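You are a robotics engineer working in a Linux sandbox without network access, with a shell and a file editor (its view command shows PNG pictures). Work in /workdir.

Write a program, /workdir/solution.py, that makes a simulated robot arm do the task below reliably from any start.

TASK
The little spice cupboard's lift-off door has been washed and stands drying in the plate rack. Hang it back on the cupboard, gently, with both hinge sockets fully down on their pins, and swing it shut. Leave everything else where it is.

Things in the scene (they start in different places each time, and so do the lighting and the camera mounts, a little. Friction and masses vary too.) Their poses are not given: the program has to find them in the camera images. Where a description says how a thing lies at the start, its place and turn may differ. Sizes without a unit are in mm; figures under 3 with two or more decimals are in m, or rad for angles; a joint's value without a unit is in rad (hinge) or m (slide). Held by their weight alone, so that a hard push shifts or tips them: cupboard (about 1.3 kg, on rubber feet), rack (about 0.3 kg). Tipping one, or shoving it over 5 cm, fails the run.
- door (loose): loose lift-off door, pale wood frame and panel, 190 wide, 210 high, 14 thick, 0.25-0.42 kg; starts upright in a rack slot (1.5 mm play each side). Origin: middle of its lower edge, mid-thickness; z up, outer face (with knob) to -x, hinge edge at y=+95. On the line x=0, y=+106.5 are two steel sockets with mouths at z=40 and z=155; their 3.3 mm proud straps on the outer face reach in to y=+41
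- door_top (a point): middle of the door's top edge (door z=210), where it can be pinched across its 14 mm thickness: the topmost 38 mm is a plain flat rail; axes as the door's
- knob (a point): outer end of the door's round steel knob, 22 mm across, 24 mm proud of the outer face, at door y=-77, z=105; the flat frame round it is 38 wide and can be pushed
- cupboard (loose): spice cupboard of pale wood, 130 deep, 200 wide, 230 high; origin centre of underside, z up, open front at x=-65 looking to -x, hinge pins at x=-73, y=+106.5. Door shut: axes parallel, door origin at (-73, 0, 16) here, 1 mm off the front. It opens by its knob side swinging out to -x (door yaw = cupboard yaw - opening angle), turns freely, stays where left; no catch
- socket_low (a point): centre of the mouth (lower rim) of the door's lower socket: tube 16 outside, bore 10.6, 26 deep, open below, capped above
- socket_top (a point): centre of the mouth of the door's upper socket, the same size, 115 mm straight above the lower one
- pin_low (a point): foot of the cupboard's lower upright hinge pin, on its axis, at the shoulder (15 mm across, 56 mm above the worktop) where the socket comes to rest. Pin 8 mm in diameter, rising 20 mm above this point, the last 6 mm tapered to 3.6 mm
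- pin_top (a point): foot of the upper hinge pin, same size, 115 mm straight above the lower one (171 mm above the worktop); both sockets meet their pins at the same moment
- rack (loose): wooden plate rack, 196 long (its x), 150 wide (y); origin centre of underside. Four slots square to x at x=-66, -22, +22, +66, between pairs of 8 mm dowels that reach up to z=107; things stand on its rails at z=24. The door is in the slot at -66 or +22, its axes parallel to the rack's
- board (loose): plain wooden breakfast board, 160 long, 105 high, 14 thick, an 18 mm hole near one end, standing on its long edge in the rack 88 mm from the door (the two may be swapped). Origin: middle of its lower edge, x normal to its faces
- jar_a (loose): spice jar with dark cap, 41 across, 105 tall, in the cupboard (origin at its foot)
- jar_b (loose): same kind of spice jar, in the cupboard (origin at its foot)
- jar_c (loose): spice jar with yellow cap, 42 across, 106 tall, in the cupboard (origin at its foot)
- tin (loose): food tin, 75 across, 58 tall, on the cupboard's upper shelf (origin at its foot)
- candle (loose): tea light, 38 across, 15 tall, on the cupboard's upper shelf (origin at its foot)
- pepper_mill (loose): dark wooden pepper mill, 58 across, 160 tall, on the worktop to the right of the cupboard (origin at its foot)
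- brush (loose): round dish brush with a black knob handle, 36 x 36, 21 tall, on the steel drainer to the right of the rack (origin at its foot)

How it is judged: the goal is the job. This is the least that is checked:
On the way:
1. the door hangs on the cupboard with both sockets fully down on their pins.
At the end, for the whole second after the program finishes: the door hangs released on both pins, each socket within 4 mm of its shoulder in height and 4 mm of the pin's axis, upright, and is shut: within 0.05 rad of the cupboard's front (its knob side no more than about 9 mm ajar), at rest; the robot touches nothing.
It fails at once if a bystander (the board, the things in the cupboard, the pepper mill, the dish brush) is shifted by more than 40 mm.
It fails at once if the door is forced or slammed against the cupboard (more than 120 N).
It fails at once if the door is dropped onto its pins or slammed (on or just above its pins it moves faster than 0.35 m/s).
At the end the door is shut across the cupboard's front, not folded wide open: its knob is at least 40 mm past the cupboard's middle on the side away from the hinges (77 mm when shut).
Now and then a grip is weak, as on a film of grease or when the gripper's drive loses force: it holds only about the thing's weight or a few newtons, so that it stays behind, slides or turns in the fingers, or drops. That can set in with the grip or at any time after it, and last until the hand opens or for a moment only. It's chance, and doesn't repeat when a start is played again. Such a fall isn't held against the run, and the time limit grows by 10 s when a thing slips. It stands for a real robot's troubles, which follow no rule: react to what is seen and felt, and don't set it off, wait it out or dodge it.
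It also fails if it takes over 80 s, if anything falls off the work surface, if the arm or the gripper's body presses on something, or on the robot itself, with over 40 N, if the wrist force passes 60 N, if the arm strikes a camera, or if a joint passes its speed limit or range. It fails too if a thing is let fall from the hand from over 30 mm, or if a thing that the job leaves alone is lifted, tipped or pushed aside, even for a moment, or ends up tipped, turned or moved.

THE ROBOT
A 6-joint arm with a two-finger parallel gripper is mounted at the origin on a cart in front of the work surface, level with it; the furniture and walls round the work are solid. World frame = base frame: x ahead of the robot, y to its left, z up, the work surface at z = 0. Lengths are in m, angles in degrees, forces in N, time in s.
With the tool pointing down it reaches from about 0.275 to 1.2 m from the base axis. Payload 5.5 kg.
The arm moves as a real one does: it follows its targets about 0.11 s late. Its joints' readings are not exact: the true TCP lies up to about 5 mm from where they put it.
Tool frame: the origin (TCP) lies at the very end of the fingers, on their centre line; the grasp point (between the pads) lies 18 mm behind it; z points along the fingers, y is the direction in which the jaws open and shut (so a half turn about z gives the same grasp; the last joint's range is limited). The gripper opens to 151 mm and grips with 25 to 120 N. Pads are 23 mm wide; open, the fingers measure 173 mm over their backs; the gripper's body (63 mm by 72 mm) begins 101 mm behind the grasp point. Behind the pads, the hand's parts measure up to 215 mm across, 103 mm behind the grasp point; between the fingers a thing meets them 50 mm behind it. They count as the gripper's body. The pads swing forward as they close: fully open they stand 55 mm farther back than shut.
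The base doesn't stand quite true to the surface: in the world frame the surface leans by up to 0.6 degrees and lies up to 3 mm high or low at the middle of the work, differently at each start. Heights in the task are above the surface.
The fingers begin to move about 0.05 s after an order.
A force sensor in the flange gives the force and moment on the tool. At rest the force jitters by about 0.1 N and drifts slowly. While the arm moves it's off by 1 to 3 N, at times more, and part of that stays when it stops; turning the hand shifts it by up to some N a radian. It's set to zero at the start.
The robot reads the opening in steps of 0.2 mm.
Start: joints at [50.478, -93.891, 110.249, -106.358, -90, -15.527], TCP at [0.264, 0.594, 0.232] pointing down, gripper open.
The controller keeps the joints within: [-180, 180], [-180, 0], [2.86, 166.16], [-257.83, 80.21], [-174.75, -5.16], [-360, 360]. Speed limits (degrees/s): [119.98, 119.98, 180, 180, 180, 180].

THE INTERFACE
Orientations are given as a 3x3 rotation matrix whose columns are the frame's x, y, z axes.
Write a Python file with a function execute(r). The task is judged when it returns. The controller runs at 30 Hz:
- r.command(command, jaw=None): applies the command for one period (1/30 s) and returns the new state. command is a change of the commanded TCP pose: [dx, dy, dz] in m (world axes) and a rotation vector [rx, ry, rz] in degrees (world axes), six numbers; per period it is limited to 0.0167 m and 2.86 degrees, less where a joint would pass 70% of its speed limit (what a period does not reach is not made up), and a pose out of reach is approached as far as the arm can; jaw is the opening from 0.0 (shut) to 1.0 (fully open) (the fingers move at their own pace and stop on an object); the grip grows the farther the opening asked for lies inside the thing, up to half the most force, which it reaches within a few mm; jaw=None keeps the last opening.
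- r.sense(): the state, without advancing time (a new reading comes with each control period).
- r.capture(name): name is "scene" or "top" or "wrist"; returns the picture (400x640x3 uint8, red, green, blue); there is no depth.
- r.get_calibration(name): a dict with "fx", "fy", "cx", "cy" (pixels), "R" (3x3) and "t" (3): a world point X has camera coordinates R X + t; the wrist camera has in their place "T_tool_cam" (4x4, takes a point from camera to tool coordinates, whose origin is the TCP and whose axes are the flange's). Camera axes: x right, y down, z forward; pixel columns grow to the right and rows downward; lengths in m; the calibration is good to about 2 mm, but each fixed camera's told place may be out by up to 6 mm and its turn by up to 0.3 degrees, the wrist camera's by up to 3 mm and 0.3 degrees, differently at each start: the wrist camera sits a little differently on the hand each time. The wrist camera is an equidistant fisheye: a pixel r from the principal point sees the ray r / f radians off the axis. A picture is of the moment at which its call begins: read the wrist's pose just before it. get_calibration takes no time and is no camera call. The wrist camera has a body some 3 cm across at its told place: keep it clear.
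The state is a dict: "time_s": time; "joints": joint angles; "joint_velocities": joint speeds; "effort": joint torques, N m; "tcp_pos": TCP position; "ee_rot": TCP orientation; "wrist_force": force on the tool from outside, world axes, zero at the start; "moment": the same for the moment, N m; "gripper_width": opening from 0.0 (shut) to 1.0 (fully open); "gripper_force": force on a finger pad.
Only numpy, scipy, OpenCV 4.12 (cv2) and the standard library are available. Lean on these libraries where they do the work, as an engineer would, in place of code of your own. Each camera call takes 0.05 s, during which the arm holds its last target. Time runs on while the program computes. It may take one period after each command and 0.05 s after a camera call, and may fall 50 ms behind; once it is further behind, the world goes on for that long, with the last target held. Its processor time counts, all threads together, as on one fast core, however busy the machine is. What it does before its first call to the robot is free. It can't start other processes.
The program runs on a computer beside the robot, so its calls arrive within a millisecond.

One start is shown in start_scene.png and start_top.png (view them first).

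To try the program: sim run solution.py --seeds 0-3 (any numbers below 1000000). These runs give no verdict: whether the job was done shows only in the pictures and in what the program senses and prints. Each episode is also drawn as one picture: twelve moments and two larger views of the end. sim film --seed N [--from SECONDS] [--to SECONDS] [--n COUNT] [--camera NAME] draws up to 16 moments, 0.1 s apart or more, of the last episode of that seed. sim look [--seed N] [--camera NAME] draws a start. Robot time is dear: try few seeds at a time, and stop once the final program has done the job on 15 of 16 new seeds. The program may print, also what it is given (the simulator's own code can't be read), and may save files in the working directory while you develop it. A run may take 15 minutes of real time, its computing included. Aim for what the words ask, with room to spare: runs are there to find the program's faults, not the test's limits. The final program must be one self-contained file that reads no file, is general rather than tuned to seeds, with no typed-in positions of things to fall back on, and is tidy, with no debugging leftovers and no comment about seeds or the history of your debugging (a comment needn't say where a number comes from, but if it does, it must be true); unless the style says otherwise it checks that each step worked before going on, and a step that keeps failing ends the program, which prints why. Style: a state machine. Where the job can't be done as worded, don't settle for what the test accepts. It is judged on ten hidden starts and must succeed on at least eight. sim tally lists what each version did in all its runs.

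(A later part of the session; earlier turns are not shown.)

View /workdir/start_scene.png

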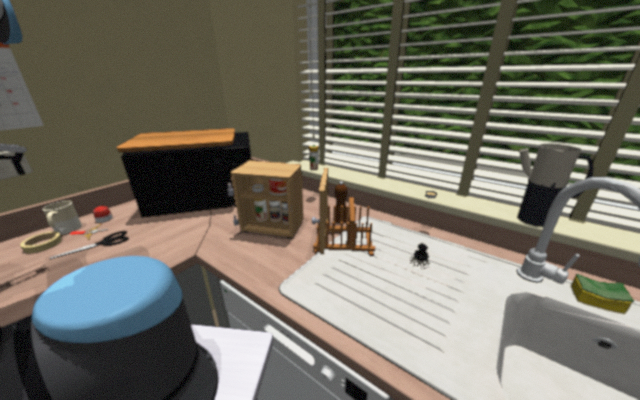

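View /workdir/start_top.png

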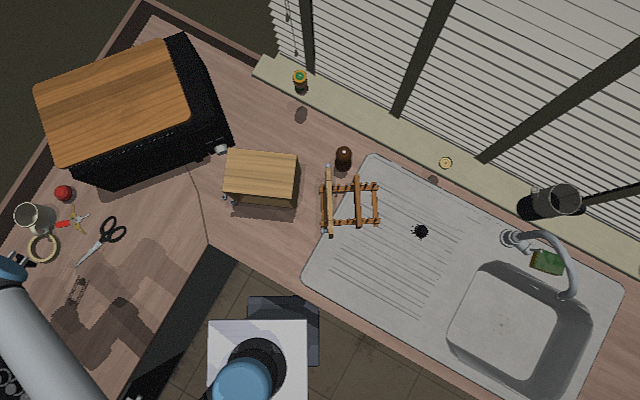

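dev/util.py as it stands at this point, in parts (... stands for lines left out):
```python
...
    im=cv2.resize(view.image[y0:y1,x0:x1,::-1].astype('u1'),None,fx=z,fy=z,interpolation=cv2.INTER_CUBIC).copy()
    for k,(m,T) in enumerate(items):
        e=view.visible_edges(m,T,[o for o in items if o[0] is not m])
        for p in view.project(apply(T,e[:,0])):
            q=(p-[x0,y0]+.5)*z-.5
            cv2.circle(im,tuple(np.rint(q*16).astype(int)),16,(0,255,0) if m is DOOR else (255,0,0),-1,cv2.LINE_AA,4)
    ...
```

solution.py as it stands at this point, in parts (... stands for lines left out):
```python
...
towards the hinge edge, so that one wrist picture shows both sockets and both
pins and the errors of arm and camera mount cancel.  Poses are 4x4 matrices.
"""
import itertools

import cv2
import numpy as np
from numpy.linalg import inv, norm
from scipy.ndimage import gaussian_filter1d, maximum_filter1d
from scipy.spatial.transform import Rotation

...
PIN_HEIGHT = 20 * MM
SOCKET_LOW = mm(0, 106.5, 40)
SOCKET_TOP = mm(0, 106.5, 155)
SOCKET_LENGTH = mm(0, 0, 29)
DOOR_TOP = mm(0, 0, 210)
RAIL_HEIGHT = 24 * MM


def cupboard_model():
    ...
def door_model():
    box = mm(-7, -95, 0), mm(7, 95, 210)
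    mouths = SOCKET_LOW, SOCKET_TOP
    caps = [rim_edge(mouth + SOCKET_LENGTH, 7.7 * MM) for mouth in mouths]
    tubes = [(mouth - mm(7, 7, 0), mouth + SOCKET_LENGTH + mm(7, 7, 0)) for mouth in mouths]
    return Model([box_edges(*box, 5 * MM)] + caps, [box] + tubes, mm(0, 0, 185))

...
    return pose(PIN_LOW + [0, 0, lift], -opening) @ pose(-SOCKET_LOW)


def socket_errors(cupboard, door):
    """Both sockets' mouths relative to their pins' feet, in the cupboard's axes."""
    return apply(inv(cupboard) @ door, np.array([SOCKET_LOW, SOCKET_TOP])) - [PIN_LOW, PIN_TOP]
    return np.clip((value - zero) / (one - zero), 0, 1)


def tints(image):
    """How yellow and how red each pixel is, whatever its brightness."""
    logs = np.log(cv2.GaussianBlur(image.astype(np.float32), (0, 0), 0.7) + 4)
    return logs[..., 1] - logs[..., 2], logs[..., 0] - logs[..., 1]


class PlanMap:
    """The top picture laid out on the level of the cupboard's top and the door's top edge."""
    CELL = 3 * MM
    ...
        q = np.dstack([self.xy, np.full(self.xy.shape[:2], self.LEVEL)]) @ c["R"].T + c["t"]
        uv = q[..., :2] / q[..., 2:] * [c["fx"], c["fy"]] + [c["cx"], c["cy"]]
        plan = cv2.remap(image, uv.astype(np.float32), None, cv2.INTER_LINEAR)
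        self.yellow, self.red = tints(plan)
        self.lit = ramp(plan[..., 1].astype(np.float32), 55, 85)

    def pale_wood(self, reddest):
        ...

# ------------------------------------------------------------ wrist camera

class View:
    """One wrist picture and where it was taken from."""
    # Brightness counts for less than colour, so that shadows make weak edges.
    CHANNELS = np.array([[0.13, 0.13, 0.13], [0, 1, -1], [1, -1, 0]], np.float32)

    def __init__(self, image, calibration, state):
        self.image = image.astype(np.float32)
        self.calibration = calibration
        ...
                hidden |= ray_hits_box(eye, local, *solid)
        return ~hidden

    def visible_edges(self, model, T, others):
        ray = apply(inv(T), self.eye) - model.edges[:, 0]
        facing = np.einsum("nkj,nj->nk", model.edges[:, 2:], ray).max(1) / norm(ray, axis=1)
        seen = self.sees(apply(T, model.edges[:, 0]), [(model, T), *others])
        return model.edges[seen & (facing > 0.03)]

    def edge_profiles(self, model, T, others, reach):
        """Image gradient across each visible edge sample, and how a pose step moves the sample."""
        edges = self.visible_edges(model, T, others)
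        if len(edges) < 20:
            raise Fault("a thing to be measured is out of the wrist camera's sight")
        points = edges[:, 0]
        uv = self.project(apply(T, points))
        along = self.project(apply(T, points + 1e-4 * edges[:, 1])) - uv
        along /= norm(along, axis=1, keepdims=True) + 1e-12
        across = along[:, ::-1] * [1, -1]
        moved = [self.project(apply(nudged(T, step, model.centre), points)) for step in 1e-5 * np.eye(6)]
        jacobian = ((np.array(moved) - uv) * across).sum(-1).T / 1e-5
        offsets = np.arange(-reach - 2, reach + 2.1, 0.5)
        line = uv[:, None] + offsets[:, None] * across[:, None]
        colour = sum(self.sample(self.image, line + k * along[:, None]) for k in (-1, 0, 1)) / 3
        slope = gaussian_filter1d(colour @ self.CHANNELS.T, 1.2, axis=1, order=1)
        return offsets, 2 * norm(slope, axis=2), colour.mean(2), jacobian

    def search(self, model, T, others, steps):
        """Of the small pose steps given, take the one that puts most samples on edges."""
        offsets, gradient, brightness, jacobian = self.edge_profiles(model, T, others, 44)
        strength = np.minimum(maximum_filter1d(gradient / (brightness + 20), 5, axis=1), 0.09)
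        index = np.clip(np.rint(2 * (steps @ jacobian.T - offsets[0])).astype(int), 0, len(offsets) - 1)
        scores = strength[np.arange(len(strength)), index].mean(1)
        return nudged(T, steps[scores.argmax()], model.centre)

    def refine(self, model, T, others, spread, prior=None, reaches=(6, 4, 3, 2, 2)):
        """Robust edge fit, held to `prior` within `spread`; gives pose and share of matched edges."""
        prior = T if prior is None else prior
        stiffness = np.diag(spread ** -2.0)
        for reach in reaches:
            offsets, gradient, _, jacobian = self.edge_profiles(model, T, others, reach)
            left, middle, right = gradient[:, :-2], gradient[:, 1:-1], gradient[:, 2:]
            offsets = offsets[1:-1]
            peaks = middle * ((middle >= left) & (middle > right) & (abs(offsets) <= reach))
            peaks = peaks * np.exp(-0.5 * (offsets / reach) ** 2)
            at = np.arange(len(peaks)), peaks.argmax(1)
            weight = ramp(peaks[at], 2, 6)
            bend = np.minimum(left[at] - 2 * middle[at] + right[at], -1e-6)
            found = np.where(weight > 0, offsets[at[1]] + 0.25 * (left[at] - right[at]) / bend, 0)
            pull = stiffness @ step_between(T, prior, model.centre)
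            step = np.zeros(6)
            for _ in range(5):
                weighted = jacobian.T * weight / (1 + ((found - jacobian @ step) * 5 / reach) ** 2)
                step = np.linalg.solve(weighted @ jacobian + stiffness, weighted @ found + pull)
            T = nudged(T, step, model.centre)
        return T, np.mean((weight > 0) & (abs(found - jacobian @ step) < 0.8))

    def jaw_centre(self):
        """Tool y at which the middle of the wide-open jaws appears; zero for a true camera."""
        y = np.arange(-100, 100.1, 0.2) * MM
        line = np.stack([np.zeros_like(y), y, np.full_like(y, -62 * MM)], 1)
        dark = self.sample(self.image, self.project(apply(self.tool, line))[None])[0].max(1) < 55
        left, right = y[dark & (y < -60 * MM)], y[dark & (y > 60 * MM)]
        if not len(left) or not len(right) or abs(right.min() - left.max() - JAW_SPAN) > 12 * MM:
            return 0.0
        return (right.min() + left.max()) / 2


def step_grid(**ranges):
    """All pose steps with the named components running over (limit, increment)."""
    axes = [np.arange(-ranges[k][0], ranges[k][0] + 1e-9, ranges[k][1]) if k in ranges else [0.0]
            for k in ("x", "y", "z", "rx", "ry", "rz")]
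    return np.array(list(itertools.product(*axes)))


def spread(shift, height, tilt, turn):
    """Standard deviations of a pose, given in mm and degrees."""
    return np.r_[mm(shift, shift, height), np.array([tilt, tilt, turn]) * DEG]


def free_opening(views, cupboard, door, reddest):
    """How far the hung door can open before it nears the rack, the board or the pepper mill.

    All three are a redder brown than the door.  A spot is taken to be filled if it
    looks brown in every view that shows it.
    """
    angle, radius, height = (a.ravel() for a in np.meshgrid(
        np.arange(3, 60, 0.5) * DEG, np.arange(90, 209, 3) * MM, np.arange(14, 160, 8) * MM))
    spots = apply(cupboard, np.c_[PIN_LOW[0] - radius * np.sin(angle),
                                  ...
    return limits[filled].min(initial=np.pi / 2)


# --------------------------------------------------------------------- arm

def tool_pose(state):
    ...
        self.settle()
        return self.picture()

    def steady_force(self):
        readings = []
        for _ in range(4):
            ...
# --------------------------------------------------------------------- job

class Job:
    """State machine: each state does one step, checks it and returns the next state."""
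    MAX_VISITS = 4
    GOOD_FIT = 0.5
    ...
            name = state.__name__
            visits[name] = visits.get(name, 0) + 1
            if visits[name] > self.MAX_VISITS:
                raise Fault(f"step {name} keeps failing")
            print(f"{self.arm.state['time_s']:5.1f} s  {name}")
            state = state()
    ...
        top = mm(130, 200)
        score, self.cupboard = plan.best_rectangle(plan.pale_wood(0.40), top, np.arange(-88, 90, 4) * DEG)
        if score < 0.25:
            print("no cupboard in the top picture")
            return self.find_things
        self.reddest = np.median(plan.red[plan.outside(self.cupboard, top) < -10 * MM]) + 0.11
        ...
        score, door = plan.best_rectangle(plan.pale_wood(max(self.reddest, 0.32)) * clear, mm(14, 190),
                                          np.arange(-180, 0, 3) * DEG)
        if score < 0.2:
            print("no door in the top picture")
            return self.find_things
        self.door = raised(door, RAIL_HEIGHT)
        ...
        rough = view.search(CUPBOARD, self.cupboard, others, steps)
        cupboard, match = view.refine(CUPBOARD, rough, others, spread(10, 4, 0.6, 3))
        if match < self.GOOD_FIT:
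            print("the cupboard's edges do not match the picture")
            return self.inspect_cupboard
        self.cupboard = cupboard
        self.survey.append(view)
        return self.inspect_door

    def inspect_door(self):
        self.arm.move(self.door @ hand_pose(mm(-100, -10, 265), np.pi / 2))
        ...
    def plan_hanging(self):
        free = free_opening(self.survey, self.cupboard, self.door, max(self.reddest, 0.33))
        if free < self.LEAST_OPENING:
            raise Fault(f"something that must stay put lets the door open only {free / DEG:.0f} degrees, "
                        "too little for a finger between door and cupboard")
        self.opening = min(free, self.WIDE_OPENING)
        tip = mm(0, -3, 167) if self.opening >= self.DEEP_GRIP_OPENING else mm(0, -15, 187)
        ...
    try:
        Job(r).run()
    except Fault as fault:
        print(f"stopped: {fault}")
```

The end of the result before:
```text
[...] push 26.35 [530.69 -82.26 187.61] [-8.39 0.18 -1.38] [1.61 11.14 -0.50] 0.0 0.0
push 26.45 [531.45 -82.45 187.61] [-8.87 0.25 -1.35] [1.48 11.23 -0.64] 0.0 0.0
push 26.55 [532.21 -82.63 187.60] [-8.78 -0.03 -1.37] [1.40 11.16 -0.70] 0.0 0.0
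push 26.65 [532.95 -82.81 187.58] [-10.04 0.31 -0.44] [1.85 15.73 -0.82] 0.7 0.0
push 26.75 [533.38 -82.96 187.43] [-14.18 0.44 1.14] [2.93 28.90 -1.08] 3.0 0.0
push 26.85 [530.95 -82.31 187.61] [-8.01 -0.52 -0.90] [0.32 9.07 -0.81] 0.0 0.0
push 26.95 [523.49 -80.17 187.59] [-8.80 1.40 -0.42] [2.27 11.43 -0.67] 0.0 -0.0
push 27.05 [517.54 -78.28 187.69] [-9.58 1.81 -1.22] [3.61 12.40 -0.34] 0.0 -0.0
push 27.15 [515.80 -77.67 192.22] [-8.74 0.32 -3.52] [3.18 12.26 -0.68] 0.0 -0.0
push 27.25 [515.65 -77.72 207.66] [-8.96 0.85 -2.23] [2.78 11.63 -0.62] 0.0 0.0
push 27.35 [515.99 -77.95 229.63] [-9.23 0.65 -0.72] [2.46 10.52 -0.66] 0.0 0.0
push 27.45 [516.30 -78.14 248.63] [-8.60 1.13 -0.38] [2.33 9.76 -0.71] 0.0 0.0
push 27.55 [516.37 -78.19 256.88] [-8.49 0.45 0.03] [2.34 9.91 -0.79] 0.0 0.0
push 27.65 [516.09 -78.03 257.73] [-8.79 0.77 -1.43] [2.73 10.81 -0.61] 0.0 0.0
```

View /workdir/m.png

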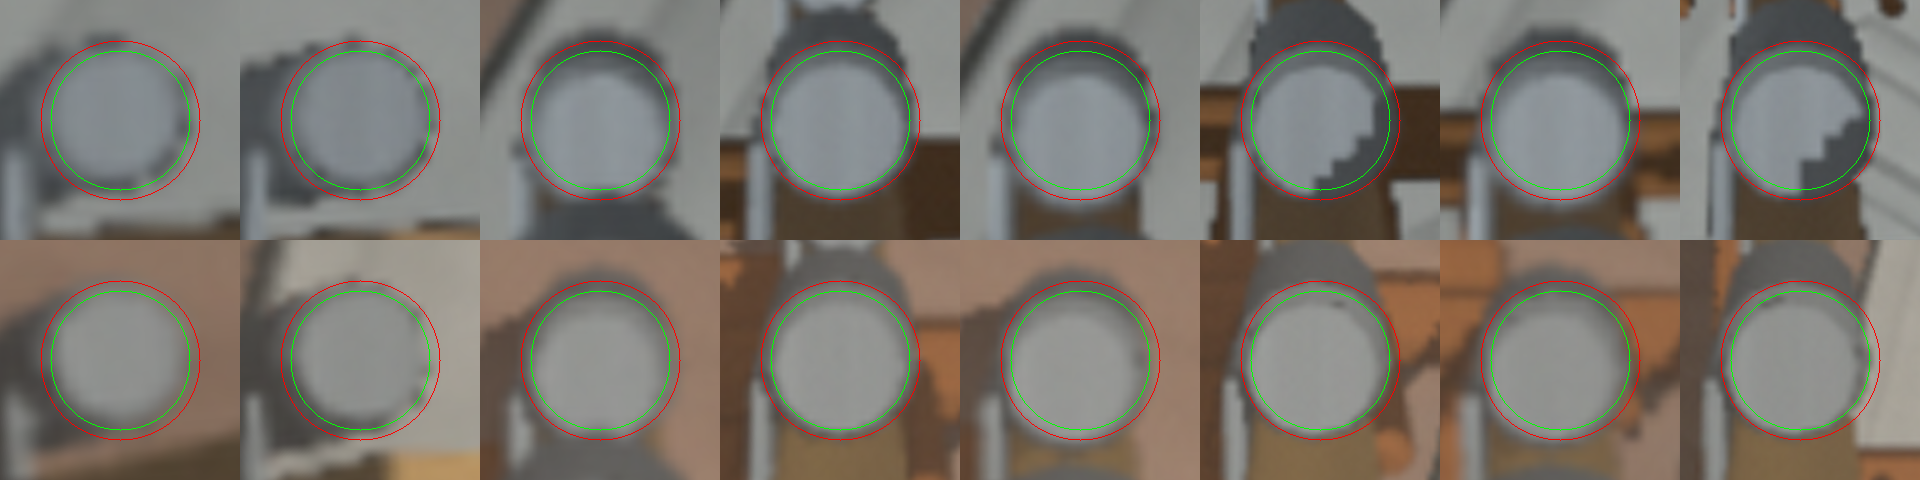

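```bash
cd /workdir; cat > dev/t10.py <<'E'
from util import *
def dm(r,h):
    box = mm(-7, -95, 0), mm(7, 95, 210); mouths = SOCKET_LOW, SOCKET_TOP
    caps = [rim_edge(m + mm(0,0,h), r * MM) for m in mouths]
    tubes = [(m - mm(6, 6, 0), m + mm(6, 6, h)) for m in mouths]
    return Model([box_edges(*box, 5 * MM)] + caps, [box] + tubes, mm(0, 0, 185))
for r,h in((6.6,29),(6.6,30),(7,29),(7,30),(6.8,31)):
  M=dm(r,h); print(r,h)
  for k in('980626','464396'):
    vs=load(k)['views']; C=[(CUPBOARD,vs[4]['cupboard'])]
    T,q=V(vs[3]).refine(M,vs[4]['door'],C,spread(10,4,1,3))
    T2,q2=V(vs[4]).refine(M,T,C,spread(4,1.5,.4,1))
    print('  side',round(q,2),'above',round(q2,2),step_between(T,T2,M.centre)/spread(1,1,1,1))
    H=inv(V(vs[5]).tool)@T2; o=[]
    for i in (5,6,7,8,9,10,11):
        v=V(vs[i]); T3,q=v.refine(M,v.tool@H,[],spread(3,3,2,1),reaches=(4,3,2,2)); o.append(np.r_[step_between(v.tool@H,T3,M.centre)/spread(1,1,1,1),q])
    o=np.array(o); print('   ',o[:5].mean(0),o[:5].std(0),o[5:,3])
E
python3 dev/t10.py
cat > dev/t11.py <<'E'
from util import *
ims=[]
for k in sys.argv[1:]:
    vs=load(k)['views']
    for i in(2,3):
        im=cv2.GaussianBlur(vs[i]['img'].astype('f4'),(0,0),.7); bl=np.percentile(im.min(2),1); print(bl)
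        R,G,B=np.moveaxis(im,-1,0); hue=(G-B)/np.maximum(R-B,1); sat=(R-B)/(R-bl+8)
        ims+=[vs[i]['img'][:260,:,::-1]]+[cv2.applyColorMap((x[:260].clip(0,1)*255).astype('u1'),cv2.COLORMAP_JET) for x in(hue,sat)]
grid(ims,3)
E
python3 dev/t11.py 980626 464396
```

View /workdir/m.png

```text
6.6 29
  side 0.78 above 0.76 [-1.92 -0.45 0.39 0.40 0.19 0.04]
    [0.27 0.06 1.24 0.03 -0.03 -0.04 0.82] [0.08 0.06 0.23 0.03 0.06 0.06 0.04] [0.26 1.64]
  side 0.85 above 0.76 [-1.48 -0.67 0.14 0.44 0.06 0.10]
    [-0.37 -0.36 -0.21 -0.22 -0.15 0.10 0.78] [0.06 0.08 0.26 0.03 0.03 0.04 0.02] [0.78 1.06]
6.6 30
  side 0.81 above 0.76 [-1.87 -0.26 0.42 0.39 0.19 -0.00]
    [0.27 0.09 1.05 0.00 -0.04 -0.04 0.81] [0.09 0.03 0.12 0.04 0.06 0.07 0.05] [0.35 1.68]
  side 0.87 above 0.75 [-1.39 -0.47 0.23 0.50 0.05 -0.01]
    [-0.42 -0.23 -0.03 -0.26 -0.15 0.08 0.80] [0.08 0.10 0.28 0.03 0.03 0.03 0.02] [0.76 1.12]
7 29
  side 0.81 above 0.66 [-2.19 -0.76 -0.19 0.27 0.25 -0.02]
    [0.31 -0.40 -0.59 0.29 -0.09 -0.02 0.76] [0.19 0.05 0.27 0.04 0.07 0.14 0.03] [0.52 1.63]
  side 0.87 above 0.77 [-1.61 -0.64 0.11 0.49 -0.03 0.00]
    [-0.70 -0.69 -1.40 -0.02 -0.07 -0.08 0.76] [0.23 0.28 0.48 0.12 0.02 0.17 0.04] [0.94 1.35]
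7 30
  side 0.83 above 0.66 [-2.11 -0.60 -0.18 0.27 0.26 -0.10]
    [0.33 -0.35 -0.62 0.29 -0.12 -0.01 0.74] [0.14 0.11 0.65 0.06 0.07 0.11 0.02] [0.52 1.66]
  side 0.88 above 0.78 [-1.55 -0.46 0.10 0.50 -0.06 -0.07]
    [-0.69 -0.58 -1.25 0.07 -0.05 -0.07 0.72] [0.24 0.28 0.58 0.20 0.03 0.19 0.02] [1.01 1.39]
6.8 31
  side 0.83 above 0.7 [-1.91 -0.20 0.01 0.32 0.23 -0.16]
    [0.33 -0.25 -0.66 0.12 -0.09 -0.00 0.77] [0.16 0.04 0.18 0.04 0.05 0.12 0.03] [0.43 1.96]
  side 0.88 above 0.76 [-1.33 -0.23 0.12 0.53 -0.01 -0.13]
    [-0.61 -0.27 -1.14 0.08 -0.06 -0.04 0.73] [0.17 0.28 0.65 0.32 0.03 0.13 0.06] [0.94 1.27]
14.000751
13.142991
14.669697
13.264657
```

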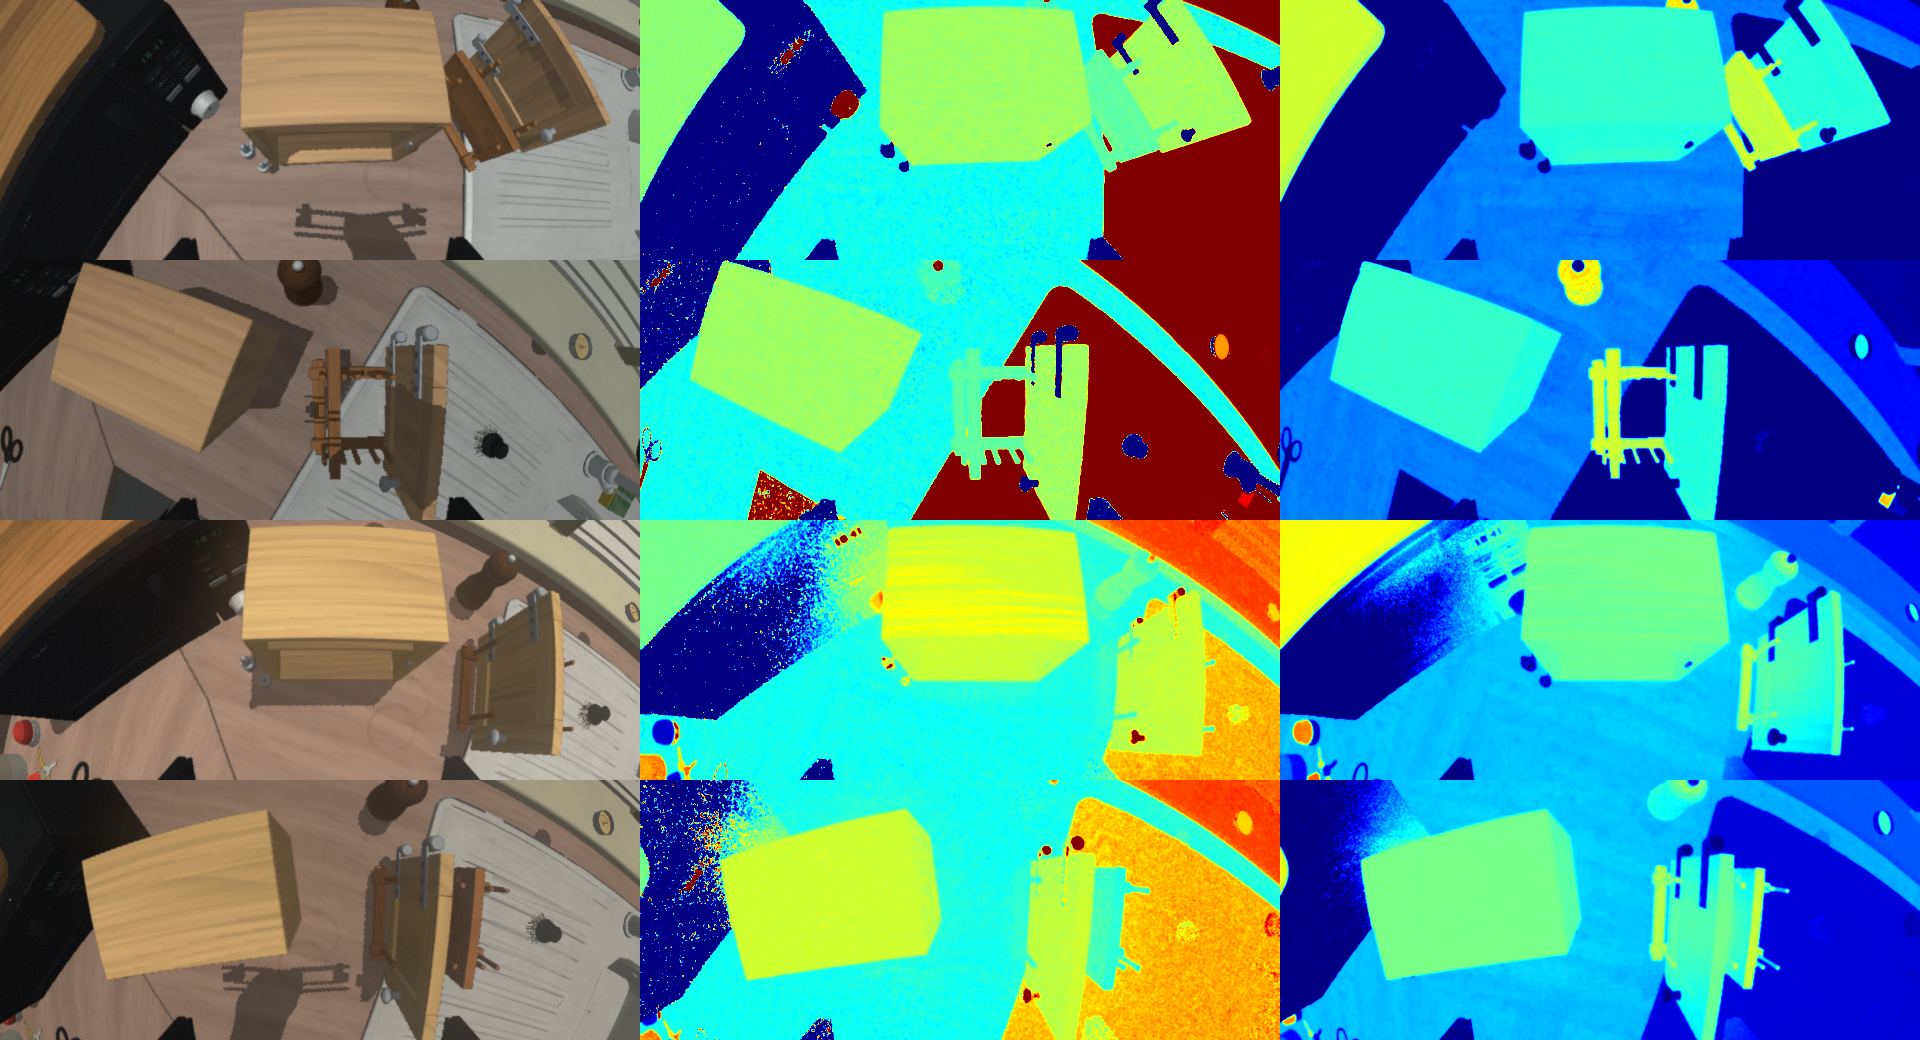

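```bash
cd /workdir; cat > dev/edit1.py <<'E'
s=open('solution.py').read()
def rep(a,b):
    global s
    assert s.count(a)==1,a
    s=s.replace(a,b)
def between(a,b,new):
    global s
    i=s.index(a); j=s.index(b,i) if b else len(s); s=s[:i]+new+s[j:]
rep("import gaussian_filter1d, maximum_filter1d","import gaussian_filter1d")
rep("import itertools\n","import itertools\nfrom collections import Counter, namedtuple\n")
rep("SOCKET_LENGTH = mm(0, 0, 29)","SOCKET_LENGTH = mm(0, 0, 29.5)")
rep("7.7 * MM) for mouth","6.6 * MM) for mouth")
rep("(mouth - mm(7, 7, 0), mouth + SOCKET_LENGTH + mm(7, 7, 0))","(mouth - mm(6, 6, 0), mouth + SOCKET_LENGTH + mm(6, 6, 0))")
between("def tints(image)","class PlanMap","")
rep("""        self.yellow, self.red = tints(plan)
""","""        logs = np.log(cv2.GaussianBlur(plan.astype(np.float32), (0, 0), 0.7) + 4)
        self.yellow, self.red = logs[..., 1] - logs[..., 2], logs[..., 0] - logs[..., 1]
""")
rep("class View:\n",'''# A fitted pose, the share of all edge samples that matched, and the share on the upper socket.
Fit = namedtuple("Fit", "pose match socket_match")


class View:
''')
between("    def visible_edges","    def jaw_centre",'''    def visible_edges(self, model, T, others):
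        """The edge samples in sight: model points, pixels, and pixel directions along and across."""
        ray = apply(inv(T), self.eye) - model.edges[:, 0]
        facing = np.einsum("nkj,nj->nk", model.edges[:, 2:], ray).max(1) / norm(ray, axis=1)
        seen = self.sees(apply(T, model.edges[:, 0]), [(model, T), *others])
        edges = model.edges[seen & (facing > 0.03)]
        uv = self.project(apply(T, edges[:, 0]))
        along = self.project(apply(T, edges[:, 0] + 1e-4 * edges[:, 1])) - uv
        along /= norm(along, axis=1, keepdims=True) + 1e-12
        return edges[:, 0], uv, along, along[:, ::-1] * [1, -1]

    def edge_maps(self, count):
        """Edge strength across each of `count` directions, spread over a few pixels."""
        smooth = cv2.GaussianBlur(self.image, (0, 0), 0.7)
        colour, brightness = smooth @ self.CHANNELS.T, smooth.mean(2) + 20
        du, dv = (cv2.Sobel(colour, -1, *order, scale=1 / 8) for order in ((1, 0), (0, 1)))
        uu, uv, vv = ((a * b).sum(2) / brightness ** 2 for a, b in ((du, du), (du, dv), (dv, dv)))
        maps = []
        for angle in np.arange(count) * np.pi / count:
            c, s = float(np.cos(angle)), float(np.sin(angle))
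            strength = np.sqrt(np.clip(c * c * uu + 2 * c * s * uv + s * s * vv, 0, 0.07 ** 2))
            maps.append(cv2.dilate(strength, np.ones((3, 3))))
        return np.array(maps)

    def search(self, model, T, others, steps, spread, tries=4):
        """Try all the pose steps, refine the few best distinct ones and give the best fit."""
        points, _, _, across = self.visible_edges(model, T, others)
        if len(points) < self.FEWEST_SAMPLES:
            return Fit(T, 0.0, 0.0)
        maps = self.edge_maps(8)
        direction = np.rint(np.arctan2(across[:, 1], across[:, 0]) / np.pi * 8).astype(int) % 8
        turns = Rotation.from_rotvec(steps[:, 3:]).as_matrix().transpose(0, 2, 1)
        moved = (points - model.centre) @ turns + model.centre + steps[:, None, :3]
        uv = np.rint(self.project(apply(T, moved))).astype(int).clip(0, [639, 399])
        scores = maps[direction, uv[..., 1], uv[..., 0]].mean(1)
        fits = []
        for _ in range(tries):
            best = scores.argmax()
            fits.append(self.refine(model, nudged(T, steps[best], model.centre), others, spread))
            scores[abs(uv - uv[best]).max((1, 2)) < 6] = -1
        return max(fits, key=lambda fit: fit.match)

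    def refine(self, model, T, others, spread):
        """Robust edge fit from pose T, held to it within the standard deviations `spread`."""
        prior, stiffness = T, np.diag(spread ** -2.0)
        for reach in (5, 4, 3, 2, 2):
            points, uv, along, across = self.visible_edges(model, T, others)
            if len(points) < self.FEWEST_SAMPLES:
                return Fit(T, 0.0, 0.0)
            found, weight = self.nearest_edges(uv, along, across, reach)
            moved = [self.project(apply(nudged(T, d, model.centre), points)) for d in 1e-5 * np.eye(6)]
            jacobian = ((np.array(moved) - uv) * across).sum(-1).T / 1e-5
            pull = stiffness @ step_between(T, prior, model.centre)
            step = np.zeros(6)
            for _ in range(5):
                weighted = jacobian.T * weight / (1 + ((found - jacobian @ step) * 5 / reach) ** 2)
                step = np.linalg.solve(weighted @ jacobian + stiffness, weighted @ found + pull)
            T = nudged(T, step, model.centre)
        matched = (weight > 0) & (abs(found - jacobian @ step) < 0.8)
        on_socket = norm(points - SOCKET_TOP - SOCKET_LENGTH, axis=1) < 8 * MM
        return Fit(T, matched.mean(), matched[on_socket].sum() / max(on_socket.sum(), 1))

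    def nearest_edges(self, uv, along, across, reach):
        """Offset across each sample of the likeliest edge within `reach` pixels, and its weight."""
        offsets = np.arange(-reach - 2, reach + 2.1, 0.5)
        line = uv[:, None] + offsets[:, None] * across[:, None]
        colour = sum(self.sample(self.image, line + k * along[:, None]) for k in (-1, 0, 1)) / 3
        gradient = 2 * norm(gaussian_filter1d(colour @ self.CHANNELS.T, 1.2, axis=1, order=1), axis=2)
        left, middle, right = gradient[:, :-2], gradient[:, 1:-1], gradient[:, 2:]
        offsets = offsets[1:-1]
        peaks = middle * ((middle >= left) & (middle > right) & (abs(offsets) <= reach))
        peaks = peaks * np.exp(-0.5 * (offsets / reach) ** 2)
        at = np.arange(len(peaks)), peaks.argmax(1)
        weight = ramp(peaks[at], 2, 6)
        bend = np.minimum(left[at] - 2 * middle[at] + right[at], -1e-6)
        return np.where(weight > 0, offsets[at[1]] + 0.25 * (left[at] - right[at]) / bend, 0), weight

    def saturation(self):
        """Warmth of each pixel's colour, whatever its brightness; loose wood is above the worktop's."""
        smooth = cv2.GaussianBlur(self.image, (0, 0), 0.7)
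        black = np.percentile(smooth[::4, ::4].min(2), 1)
        return (smooth[..., 0] - smooth[..., 2]) / np.maximum(smooth[..., 0] - black + 8, 8)

''')
rep("""[1, -1, 0]], np.float32)
""","""[1, -1, 0]], np.float32)
    FEWEST_SAMPLES = 30
""")
between("def free_opening","# --------------------------------------------------------------------- arm",'''def free_opening(views, cupboard, door):
    """How far the door can be hung open without nearing the rack, the board or the pepper mill.

    A spot in the door's swing is taken to be filled if every view that could see
    the worktop through it sees wood there instead.
    """
    angle, radius, height = (a.ravel() for a in np.meshgrid(
        np.arange(6, 60, 0.5) * DEG, np.arange(90, 209, 3) * MM, np.arange(14, 160, 8) * MM))
    spots = apply(cupboard, np.c_[PIN_LOW[0] - radius * np.sin(angle),
                                  PIN_LOW[1] - radius * np.cos(angle), height])
    shown, wooden = np.zeros(len(spots), int), np.zeros(len(spots), int)
    for view in views:
        ray = spots - view.eye
        behind = spots - ray * (height / ray[:, 2])[:, None]
        seen = view.sees(behind, [(CUPBOARD, cupboard), (DOOR, door)])
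        column, row = np.rint(view.project(spots[seen])).astype(int).T
        saturation = view.saturation()[row, column]
        open_worktop = (height[seen] < 40 * MM) & (radius[seen] < 140 * MM)
        if open_worktop.any():
            shown[seen] += 1
            wooden[seen] += saturation > np.median(saturation[open_worktop]) + 0.08
    filled = (wooden == shown) & (shown >= 2)
    by_knob = (abs(radius - KNOB_RADIUS) < 14 * MM) & (height > 105 * MM)
    bulge = np.maximum(STANDOFF_PIVOT - radius, 0) * np.sin(STANDOFF_TURN)
    room = np.where(by_knob, 34 * MM, 10 * MM) + bulge
    return (angle - np.arcsin(room / radius))[filled].min(initial=np.pi / 2)


''')
rep("RAIL_HEIGHT = 24 * MM\n","""KNOB_RADIUS = 183.5 * MM        # from the hinge line
RAIL_HEIGHT = 24 * MM
STANDOFF_PIVOT = 151 * MM       # from the hinge line
STANDOFF_TURN = 10 * DEG
""")
rep("def socket_errors",'''def door_beside_pins(opening, lift):
    """As door_on_pins, but with the hinge edge swung out so that the sockets pass the pins."""
    pivot = SOCKET_LOW - [0, STANDOFF_PIVOT, 0]
    return door_on_pins(opening, lift) @ pose(pivot, STANDOFF_TURN) @ pose(-pivot)


def socket_errors''')
between("    def steady_force",None,open('dev/job.txt').read())
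open('solution.py','w').write(s)
E
cat > dev/job.txt <<'E'
    def steady_load(self):
        """Mean force and moment with the arm at rest."""
        readings = []
        for _ in range(3):
            self.step(self.target)
            readings.append([self.force, self.state["moment"]])
        return np.mean(readings, axis=0)

    def back_off(self):
        """Take back what the lagging arm has not yet travelled, so that a touch stays light."""
        self.step(pose(self.state["tcp_pos"] - self.target[:3, 3]) @ self.target)

    def lower_to_touch(self, up, expected, beyond):
        """Descend against `up` until something bears the load, giving way to side forces.

        Slows down as the `expected` distance nears and goes at most `beyond` past it.
        """
        free = self.steady_load()[0]
        travel = 0.0
        while travel < expected + beyond:
            drop = (15 * MM if travel < expected - 3 * MM else 7 * MM) * PERIOD
            push = self.force - free
            side = push - up * (push @ up)
            give = side * max(0.0, 1 - 1.2 / (norm(side) + 1e-9)) * MM * PERIOD
            self.step(pose(give - up * drop) @ self.target)
            travel += drop
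            if (self.force - free) @ up > 4.5:
                self.back_off()
                return


# --------------------------------------------------------------------- job

class Job:
    """State machine: each state does one step, checks it and returns the next state."""
    MAX_VISITS = 4
    GOOD_MATCH = 0.5
    GOOD_SOCKET_MATCH = 0.45
    HAND_LEAN = 18 * DEG
    WIDE_OPENING = 40 * DEG
    DEEP_GRIP_OPENING = 28 * DEG    # below this only the thin fingertips fit behind the door
    LEAST_OPENING = 8 * DEG
    SHUT = 1.4 * DEG
    HOVER = PIN_HEIGHT + 5 * MM
    CARRY_HEIGHT = 255 * MM         # of the door's lower edge: above the cupboard

    def __init__(self, robot):
        self.robot = robot
        self.arm = Arm(robot)
        self.visits = Counter()
        self.survey = []
        self.cupboard = self.door = None    # world poses, as last measured
        self.stand = None                   # world pose of the door where it last stood
        self.in_rack = True
        self.grip = None                    # intended tool pose in the door's frame
        self.held = None                    # measured door pose in the tool's frame
        self.grip_failed = False            # the door has slipped since the jaws last closed
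        self.opening = None                 # angle at which the door is hung, or now hangs

    def run(self):
        state = self.find_things
        while state:
            name = state.__name__
            self.visits[name] += 1
            if self.visits[name] > self.MAX_VISITS:
                raise Fault(f"step {name} keeps failing")
            self.say(name)
            state = state()

    def say(self, text):
        print(f"{self.arm.state['time_s']:5.1f} s  {text}")

    # -- helpers

    def hand_for(self, door_in_cupboard):
        return self.cupboard @ door_in_cupboard @ inv(self.held)

    def pusher(self, opening):
        """Shut fingertips against the top rail, at the door's knob side."""
        return self.cupboard @ door_on_pins(opening) @ hand_pose(mm(-18, -72, 172), 0, 20 * DEG)

    def front_view(self):
        """Look down at the cupboard's top, its front and the worktop before it."""
        self.arm.move(self.cupboard @ hand_pose(mm(-150, 20, 280), 0, 22 * DEG))
        return self.arm.look()

    def loosen(self):
        self.arm.set_jaws(24 * MM if self.opening >= self.DEEP_GRIP_OPENING else 18 * MM)

    def door_is_between_fingers(self):
        return 9 * MM < self.arm.gap < 16 * MM

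    def convincing(self, fit):
        return fit.match >= self.GOOD_MATCH and fit.socket_match >= self.GOOD_SOCKET_MATCH

    def search_in_jaws(self, view, door):
        """Find a door that may have slid or turned in the plane of the jaws."""
        steps = step_grid(y=(21 * MM, 1.5 * MM), z=(32 * MM, 4 * MM), rx=(16 * DEG, 1.6 * DEG))
        return view.search(DOOR, door @ pose(mm(0, 0, -20)), [], steps, spread(3, 4, 2, 1), tries=8)

    def watch_grip(self, view, remeasure=False):
        """Note any slip of the door in the fingers; False if it is no longer found there."""
        if not self.door_is_between_fingers():
            return False
        expected = view.tool @ self.held
        marks = np.array([SOCKET_TOP + SOCKET_LENGTH, mm(0, 95, 210)])

        def has_moved(fit):
            return abs(view.project(apply(fit.pose, marks)) - view.project(apply(expected, marks))).max() > 1.5

        fit = view.refine(DOOR, expected, [], spread(3, 3, 2, 1))
        if has_moved(fit) or not self.convincing(fit):
            fit = max(fit, self.search_in_jaws(view, expected), key=lambda f: f.match)
        print('   grip', fit[1:], step_between(expected, fit.pose, DOOR.centre) / spread(1, 1, 1, 1), (view.project(apply(fit.pose, marks)) - view.project(apply(expected, marks))).ravel())#DBG
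        if fit.match < self.GOOD_MATCH:
            raise Fault("the door is in the fingers, but its pose there cannot be made out")
        if has_moved(fit):
            self.say("the door has slipped in the fingers")
            self.grip_failed = True
        if has_moved(fit) or remeasure:
            self.held = inv(view.tool) @ fit.pose
        self.door = view.tool @ self.held
        return True

    def hangs(self, view):
        """Whether the picture shows the door down on its pins, at about the expected opening."""
        expected = self.cupboard @ door_on_pins(self.opening)
        fit = view.refine(DOOR, expected, [(CUPBOARD, self.cupboard)], spread(2, 2, 0.5, 2))
        error = socket_errors(self.cupboard, fit.pose)
        print('   hangs', fit[1:], error.ravel() / MM)#DBG
        return self.convincing(fit) and abs(error[1]).max() < 4 * MM and abs(error[0]).max() < 7 * MM

    # -- states: finding

    def find_things(self):
        plan = PlanMap(self.robot.capture("top"), self.robot.get_calibration("top"))
        top = mm(130, 200)
        score, self.cupboard = plan.best_rectangle(plan.pale_wood(0.40), top, np.arange(-88, 90, 4) * DEG)
        if score < 0.25:
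            self.say("no cupboard in the top picture")
            return self.find_things
        reddest = max(np.median(plan.red[plan.outside(self.cupboard, top) < -10 * MM]) + 0.11, 0.32)
        clear = plan.outside(self.cupboard @ pose(mm(-15, 0, 0)), top + mm(30, 0)) > 12 * MM
        score, door = plan.best_rectangle(plan.pale_wood(reddest) * clear, mm(14, 190),
                                          np.arange(-180, 0, 3) * DEG)
        if score < 0.2:
            self.say("no door in the top picture")
            return self.find_things
        self.door = raised(door, RAIL_HEIGHT)
        offset = self.arm.picture().jaw_centre()
        self.arm.calibration["T_tool_cam"] = pose((0, -offset, 0)) @ self.arm.calibration["T_tool_cam"]
        return self.inspect_cupboard

    def inspect_cupboard(self):
        view = self.front_view()
        steps = step_grid(x=(26 * MM, 2 * MM), y=(26 * MM, 2 * MM), rz=(5 * DEG, DEG))
        fit = view.search(CUPBOARD, self.cupboard, [(DOOR, self.door)], steps, spread(10, 4, 0.6, 3))
        print('   cup', fit[1], step_between(self.cupboard, fit.pose, CUPBOARD.centre) / spread(1, 1, 1, 1))#DBG
        self.cupboard = fit.pose
        if fit.match < self.GOOD_MATCH:
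            self.say("the cupboard's edges do not match the picture")
            return self.inspect_cupboard
        self.arm.move(self.cupboard @ hand_pose(mm(-185, -90, 280), 0, 12 * DEG))
        self.survey = [view, self.arm.look()]
        return self.inspect_door

    def inspect_door(self):
        aside = 75 + 25 * self.visits["inspect_door"]
        self.arm.move(self.door @ hand_pose(mm(-aside, -10, 275), np.pi / 2), gap=JAW_SPAN)
        view = self.arm.look()
        steps = step_grid(x=(26 * MM, 2 * MM), y=(28 * MM, 2 * MM), rz=(6 * DEG, DEG))
        fit = view.search(DOOR, self.door, [(CUPBOARD, self.cupboard)], steps, spread(10, 4, 1, 3))
        print('   door', fit[1:], step_between(self.door, fit.pose, DOOR.centre) / spread(1, 1, 1, 1))#DBG
        if fit.match < self.GOOD_MATCH:
            self.say("no upright door is seen where it should stand")
            return self.inspect_door
        self.door = fit.pose
        self.survey.append(view)
        return self.plan_hanging if self.grip is None else self.reach_for_door

    def plan_hanging(self):
        free = free_opening(self.survey, self.cupboard, self.door)
        print('   free', free / DEG)#DBG
        if free < self.LEAST_OPENING:
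            raise Fault(f"something that must stay put lets the door open only {free / DEG:.0f} degrees, "
                        "too little for a finger between door and cupboard")
        self.opening = min(free, self.WIDE_OPENING)
        tip = mm(0, -3, 167) if self.opening >= self.DEEP_GRIP_OPENING else mm(0, -18, 188)
        self.grip = hand_pose(tip, np.pi / 2, -self.HAND_LEAN)
        self.say(f"the door will be hung {self.opening / DEG:.0f} degrees open")
        return self.reach_for_door

    # -- states: fetching

    def reach_for_door(self):
        above = DOOR_TOP[2] - self.grip[2, 3] + 12 * MM
        self.arm.move(raised(self.door @ self.grip, above + 15 * MM), gap=32 * MM)
        self.arm.move(raised(self.door @ self.grip, above))
        fit = self.arm.look().refine(DOOR, self.door, [(CUPBOARD, self.cupboard)], spread(4, 1.5, 0.4, 1))
        print('   door', fit[1:], step_between(self.door, fit.pose, DOOR.centre) / spread(1, 1, 1, 1))#DBG
        if fit.match < self.GOOD_MATCH:
            self.say("the door is not under the fingers")
            return self.start_over
        self.door = fit.pose
        return self.grasp

    def grasp(self):
        arm = self.arm
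        arm.move(self.door @ self.grip, 0.15)
        arm.settle()
        arm.set_jaws(18 * MM)
        arm.set_jaws(0.0)
        self.stand = self.door
        if not self.door_is_between_fingers():
            self.say("the fingers did not close on the door")
            return self.start_over
        view = arm.picture()
        fit = view.refine(DOOR, self.door, [], spread(3, 2, 1, 1))
        print('   held', fit[1:], step_between(self.door, fit.pose, DOOR.centre) / spread(1, 1, 1, 1))#DBG
        self.held = inv(view.tool) @ fit.pose
        self.grip_failed = False
        return self.lift

    def lift(self):
        self.arm.move(raised(self.arm.target, 15 * MM), 0.1)
        self.arm.wait(0.1)
        if not self.watch_grip(self.arm.picture()):
            return self.lost_door
        if self.grip_failed:
            return self.set_down
        return self.carry if self.in_rack else self.align

    def carry(self):
        arm = self.arm
        arm.move(raised(arm.target, self.CARRY_HEIGHT - self.door[2, 3]), 0.35)
        if not self.watch_grip(arm.picture()):
            return self.lost_door
        self.in_rack = False
        self.stand = self.cupboard @ door_beside_pins(self.opening, SOCKET_LOW[2] - PIN_LOW[2])
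        if self.grip_failed:
            arm.move(raised(arm.target, self.CARRY_HEIGHT - self.door[2, 3]))
        arm.move(raised(self.stand, self.CARRY_HEIGHT) @ inv(self.held))
        return self.align if self.watch_grip(arm.picture()) else self.lost_door

    # -- states: hanging

    def align(self):
        """Measure sockets and pins in one picture, then bring the sockets over the pins."""
        arm = self.arm
        arm.move(self.hand_for(door_beside_pins(self.opening, self.HOVER)), 0.3)
        view = arm.look()
        if not self.watch_grip(view, remeasure=True):
            return self.lost_door
        if self.grip_failed:
            return self.set_down
        fit = view.refine(CUPBOARD, self.cupboard, [(DOOR, self.door)], spread(4, 3, 0.6, 1))
        print('   cup', fit[1], step_between(self.cupboard, fit.pose, CUPBOARD.centre) / spread(1, 1, 1, 1))#DBG
        if fit.match < self.GOOD_MATCH:
            steps = step_grid(x=(12 * MM, MM), y=(12 * MM, MM), rz=(3 * DEG, DEG))
            fit = view.search(CUPBOARD, self.cupboard, [(DOOR, self.door)], steps, spread(4, 3, 0.6, 1))
        if fit.match < self.GOOD_MATCH:
            self.say("the pins cannot be made out")
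            return self.align
        self.cupboard = fit.pose
        arm.move(self.hand_for(door_on_pins(self.opening, self.HOVER)), 0.08)
        view = arm.look()
        if self.watch_grip(view) and not self.grip_failed:
            return self.seat
        return self.release if self.hangs(view) else self.withdraw

    def seat(self):
        self.arm.lower_to_touch(self.cupboard[:3, 2], self.HOVER, 4 * MM)
        view = self.arm.look()
        if self.watch_grip(view) and not self.grip_failed:
            print('   seat', socket_errors(self.cupboard, self.door).ravel() / MM)#DBG
            seated = abs(socket_errors(self.cupboard, self.door)[:, 2]).max() < 3 * MM
        else:
            seated = self.hangs(view)
        if not seated:
            self.say("the sockets are not down on the pins")
        return self.release if seated else self.withdraw

    def release(self):
        self.loosen()
        self.arm.move(raised(self.arm.target, 65 * MM), 0.15)
        if not self.hangs(self.arm.look()):
            raise Fault("the door was let go on its pins but is not seen hanging there")
        return self.push_shut

    # -- states: closing

    def push_shut(self):
        arm = self.arm
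        start, near = max(self.opening, 0) + 5 * DEG, 3.5 * DEG
        arm.move(raised(self.pusher(start), 70 * MM), gap=0.0)
        arm.move(self.pusher(start), 0.15)
        for phase in np.linspace(0, np.pi, int((start - near) / (14 * DEG) / PERIOD) + 12):
            arm.step(self.pusher(near + (start - near) * (1 + np.cos(phase)) / 2))
            if arm.state["gripper_force"] > 4:
                break
        else:
            arm.settle()
            self.creep_shut(near)
        arm.move(arm.target @ pose(mm(-14, 0, -5)), 0.1)
        arm.move(raised(arm.target, 80 * MM))
        return self.check_shut

    def creep_shut(self, start):
        """Push slowly until the door is felt to meet the cupboard."""
        free = self.arm.steady_load()[1]
        for opening in np.arange(start, -4 * DEG, -1.7 * DEG * PERIOD):
            self.arm.step(self.pusher(opening))
            if norm(self.arm.state["moment"] - free) > 0.3:
                self.arm.back_off()
                break
        print('   contact', opening / DEG)#DBG

    def check_shut(self):
        view = self.front_view()
        shut = self.cupboard @ door_on_pins(0)
        self.cupboard = view.refine(CUPBOARD, self.cupboard, [(DOOR, shut)], spread(4, 3, 0.5, 1)).pose
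        steps = np.array([step_between(door_on_pins(0), door_on_pins(angle), DOOR.centre)
                          for angle in np.arange(0, self.opening + 3 * DEG, 0.3 * DEG)])
        fit = view.search(DOOR, self.cupboard @ door_on_pins(0), [(CUPBOARD, self.cupboard)], steps,
                          spread(1.5, 1.5, 0.5, 1))
        error = socket_errors(self.cupboard, fit.pose)
        self.opening = -yaw_of(inv(self.cupboard) @ fit.pose)
        print('   shut', fit[1:], error.ravel() / MM, self.opening / DEG)#DBG
        if fit.match < self.GOOD_MATCH or abs(error).max() > 6 * MM:
            raise Fault("the door is not seen on its pins after being pushed shut")
        if self.opening > self.SHUT:
            self.say(f"the door is still {self.opening / DEG:.1f} degrees ajar")
            return self.push_shut
        self.say("done: the door hangs on its pins and is shut")
        return None

    # -- states: recovery

    def withdraw(self):
        """Lift the sockets clear of the pins again."""
        if not self.door_is_between_fingers():
            return self.lost_door
        height = socket_errors(self.cupboard, self.door)[:, 2].min()
        self.arm.move(raised(self.arm.target, max(self.HOVER + 2 * MM - height, 0)), 0.05)
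        view = self.arm.look()
        if not self.watch_grip(view):
            return self.release if self.hangs(view) else self.lost_door
        if socket_errors(self.cupboard, self.door)[:, 2].min() > PIN_HEIGHT + 2 * MM:
            return self.align
        return self.release if self.hangs(view) else self.withdraw

    def set_down(self):
        """Stand a slipping door on its lower edge, between loose fingers, to grip it afresh."""
        arm = self.arm
        if self.in_rack:
            clearance = max(self.door[2, 3] - self.stand[2, 3], 0)
        else:
            clearance = 10 * MM
            arm.move(raised(self.stand, clearance) @ inv(self.held), 0.06)
        arm.settle()
        arm.lower_to_touch(self.stand[:3, 2], clearance, 8 * MM)
        self.loosen()
        arm.wait(0.3)
        view = arm.look()
        fit = max(view.refine(DOOR, self.stand, [], spread(4, 2, 0.7, 1)),
                  view.search(DOOR, self.stand, [], step_grid(x=(4 * MM, MM), y=(20 * MM, MM)),
                              spread(4, 2, 0.7, 1)), key=lambda f: f.match)
        print('   stood', fit[1:], step_between(self.stand, fit.pose, DOOR.centre) / spread(1, 1, 1, 1))#DBG
        if not self.convincing(fit):
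            self.door = self.stand
            return self.start_over
        self.door = fit.pose
        return self.grasp

    def lost_door(self):
        self.say("the door has left the fingers")
        self.door = self.stand
        return self.start_over

    def start_over(self):
        """Take the hand clear and look for the door again."""
        self.loosen()
        self.arm.move(raised(self.arm.target, max(300 * MM - self.arm.target[2, 3], 0)), 0.15)
        return self.inspect_door


def execute(r):
    try:
        Job(r).run()
    except Fault as fault:
        print(f"stopped: {fault}")
E
python3 dev/edit1.py; sed -i 's/for p in view.project(apply(T,e\[:,0\])):/for p in e[1]:/' dev/util.py
cat > dev/t12.py <<'E'
from util import *
for k in('980626','464396'):
    vs=load(k)['views']
    t=time.time(); f=V(vs[2]).search(CUPBOARD,vs[2]['cupboard'],[(DOOR,vs[2]['door'])],step_grid(x=(26 * MM, 2 * MM), y=(26 * MM, 2 * MM), rz=(5 * DEG, DEG)),spread(10,4,.6,3)); print(f[1:],step_between(vs[3]['cupboard'],f.pose,CUPBOARD.centre)/spread(1,1,1,1),time.time()-t); C=f.pose
    f=V(vs[3]).search(DOOR,vs[3]['door'],[(CUPBOARD,C)],step_grid(x=(26 * MM, 2 * MM), y=(28 * MM, 2 * MM), rz=(6 * DEG, DEG)),spread(10,4,1,3)); print(f[1:],step_between(vs[4]['door'],f.pose,DOOR.centre)/spread(1,1,1,1))
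    t=time.time(); print(free_opening([V(vs[2]),V(vs[3])],C,f.pose)/DEG,time.time()-t)
    # wide search from deliberately wrong starts
    rng=np.random.default_rng(0)
    for i in(6,7,8,9):
        v=V(vs[i]); T=v.refine(DOOR,v.tool@inv(vs[i]['grip']),[],spread(3,3,2,1)).pose
        for n in range(3):
            d=np.r_[0,rng.uniform(-8,8),rng.uniform(0,35),rng.uniform(-10,10),0,0]*spread(1,1,1,1)
            t=time.time(); f=Job.search_in_jaws(None,v,nudged(T,d,DOOR.centre)); print(i,d/spread(1,1,1,1),np.array(f[1:]),step_between(T,f.pose,DOOR.centre)/spread(1,1,1,1),round(time.time()-t,2))
E
python3 dev/t12.py
```

```text
(np.float64(0.9074074074074074), np.float64(0.0)) [0.01 0.01 -0.01 -0.00 -0.00 -0.01] 0.6074047088623047
(np.float64(0.8), np.float64(0.6875)) [0.17 -0.02 -0.41 -0.02 -0.01 -0.17]
90.0 0.11878371238708496
6 [0.00 2.19 9.44 -9.18 0.00 0.00] [0.66 0.44] [0.49 17.77 -1.86 -8.49 -0.12 0.42] 0.26
6 [0.00 -7.74 28.46 8.26 0.00 0.00] [0.77 0.88] [-0.20 0.50 2.05 -0.11 0.01 -0.13] 0.32
6 [0.00 1.71 25.53 0.87 0.00 0.00] [0.79 0.88] [-0.04 0.21 0.87 -0.05 0.01 -0.03] 0.35
7 [0.00 6.96 28.55 -9.95 0.00 0.00] [0.69 0.53] [0.36 17.38 -4.82 -7.07 -0.56 0.38] 0.3
7 [0.00 5.72 1.18 4.59 0.00 0.00] [0.70 0.56] [0.20 16.80 -8.28 -6.94 -0.55 0.25] 0.38
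7 [0.00 -5.19 30.21 0.83 0.00 0.00] [0.74 0.88] [0.00 -0.05 -0.19 0.01 -0.01 0.00] 0.3
8 [0.00 -3.20 14.79 -9.43 0.00 0.00] [0.66 0.59] [-1.24 13.29 -26.13 -11.29 0.66 -0.76] 0.31
8 [0.00 -6.01 23.47 2.94 0.00 0.00] [0.75 0.97] [-0.56 0.03 3.70 -2.09 0.47 -0.30] 0.33
8 [0.00 1.85 13.43 9.94 0.00 0.00] [0.75 0.97] [-0.57 0.36 5.29 -2.43 0.48 -0.29] 0.32
9 [0.00 7.69 23.99 3.01 0.00 0.00] [0.76 1.00] [-0.13 0.27 1.21 -0.17 0.01 -0.06] 0.32
9 [0.00 3.02 13.61 -7.30 0.00 0.00] [0.66 0.59] [-0.52 15.11 -25.33 -8.66 0.16 -0.48] 0.36
9 [0.00 3.54 18.39 -3.80 0.00 0.00] [0.64 0.59] [-0.59 14.39 -29.81 -8.56 0.17 -0.52] 0.29
(np.float64(0.9259259259259259), np.float64(0.0)) [-0.00 0.00 0.00 0.00 0.00 -0.00] 0.43445444107055664
(np.float64(0.8697478991596639), np.float64(0.8125)) [-0.03 -0.06 0.14 0.06 -0.03 -0.06]
-2.9638502690403006 0.11050033569335938
6 [0.00 2.19 9.44 -9.18 0.00 0.00] [0.62 0.34] [0.29 16.92 -7.71 -6.92 0.67 0.25] 0.25
6 [0.00 -7.74 28.46 8.26 0.00 0.00] [0.65 0.41] [-0.73 17.62 -2.56 -7.04 0.58 -0.40] 0.37
6 [0.00 1.71 25.53 0.87 0.00 0.00] [0.78 0.91] [0.00 0.09 0.32 -0.02 0.00 -0.00] 0.31
7 [0.00 6.96 28.55 -9.95 0.00 0.00] [0.67 0.47] [0.91 14.77 -16.03 -10.90 1.29 0.41] 0.27
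7 [0.00 5.72 1.18 4.59 0.00 0.00] [0.69 0.53] [1.02 13.99 -20.05 -10.93 1.43 0.41] 0.36
7 [0.00 -5.19 30.21 0.83 0.00 0.00] [0.67 0.38] [0.64 15.62 -12.17 -10.95 1.22 0.24] 0.36
8 [0.00 -3.20 14.79 -9.43 0.00 0.00] [0.67 0.88] [-0.47 -0.48 6.78 -6.07 0.77 -0.25] 0.28
8 [0.00 -6.01 23.47 2.94 0.00 0.00] [0.79 0.91] [-0.02 -0.06 -0.23 0.02 0.01 -0.01] 0.31
8 [0.00 1.85 13.43 9.94 0.00 0.00] [0.63 0.38] [-0.05 17.43 -3.90 -7.00 0.59 -0.01] 0.37
9 [0.00 7.69 23.99 3.01 0.00 0.00] [0.83 0.91] [-0.05 0.22 0.82 -0.07 0.00 -0.03] 0.33
9 [0.00 3.02 13.61 -7.30 0.00 0.00] [0.71 0.91] [-0.21 0.76 11.97 -6.54 -0.11 -0.12] 0.27
9 [0.00 3.54 18.39 -3.80 0.00 0.00] [0.83 0.91] [-0.05 0.16 0.58 -0.05 0.00 -0.03] 0.29
```

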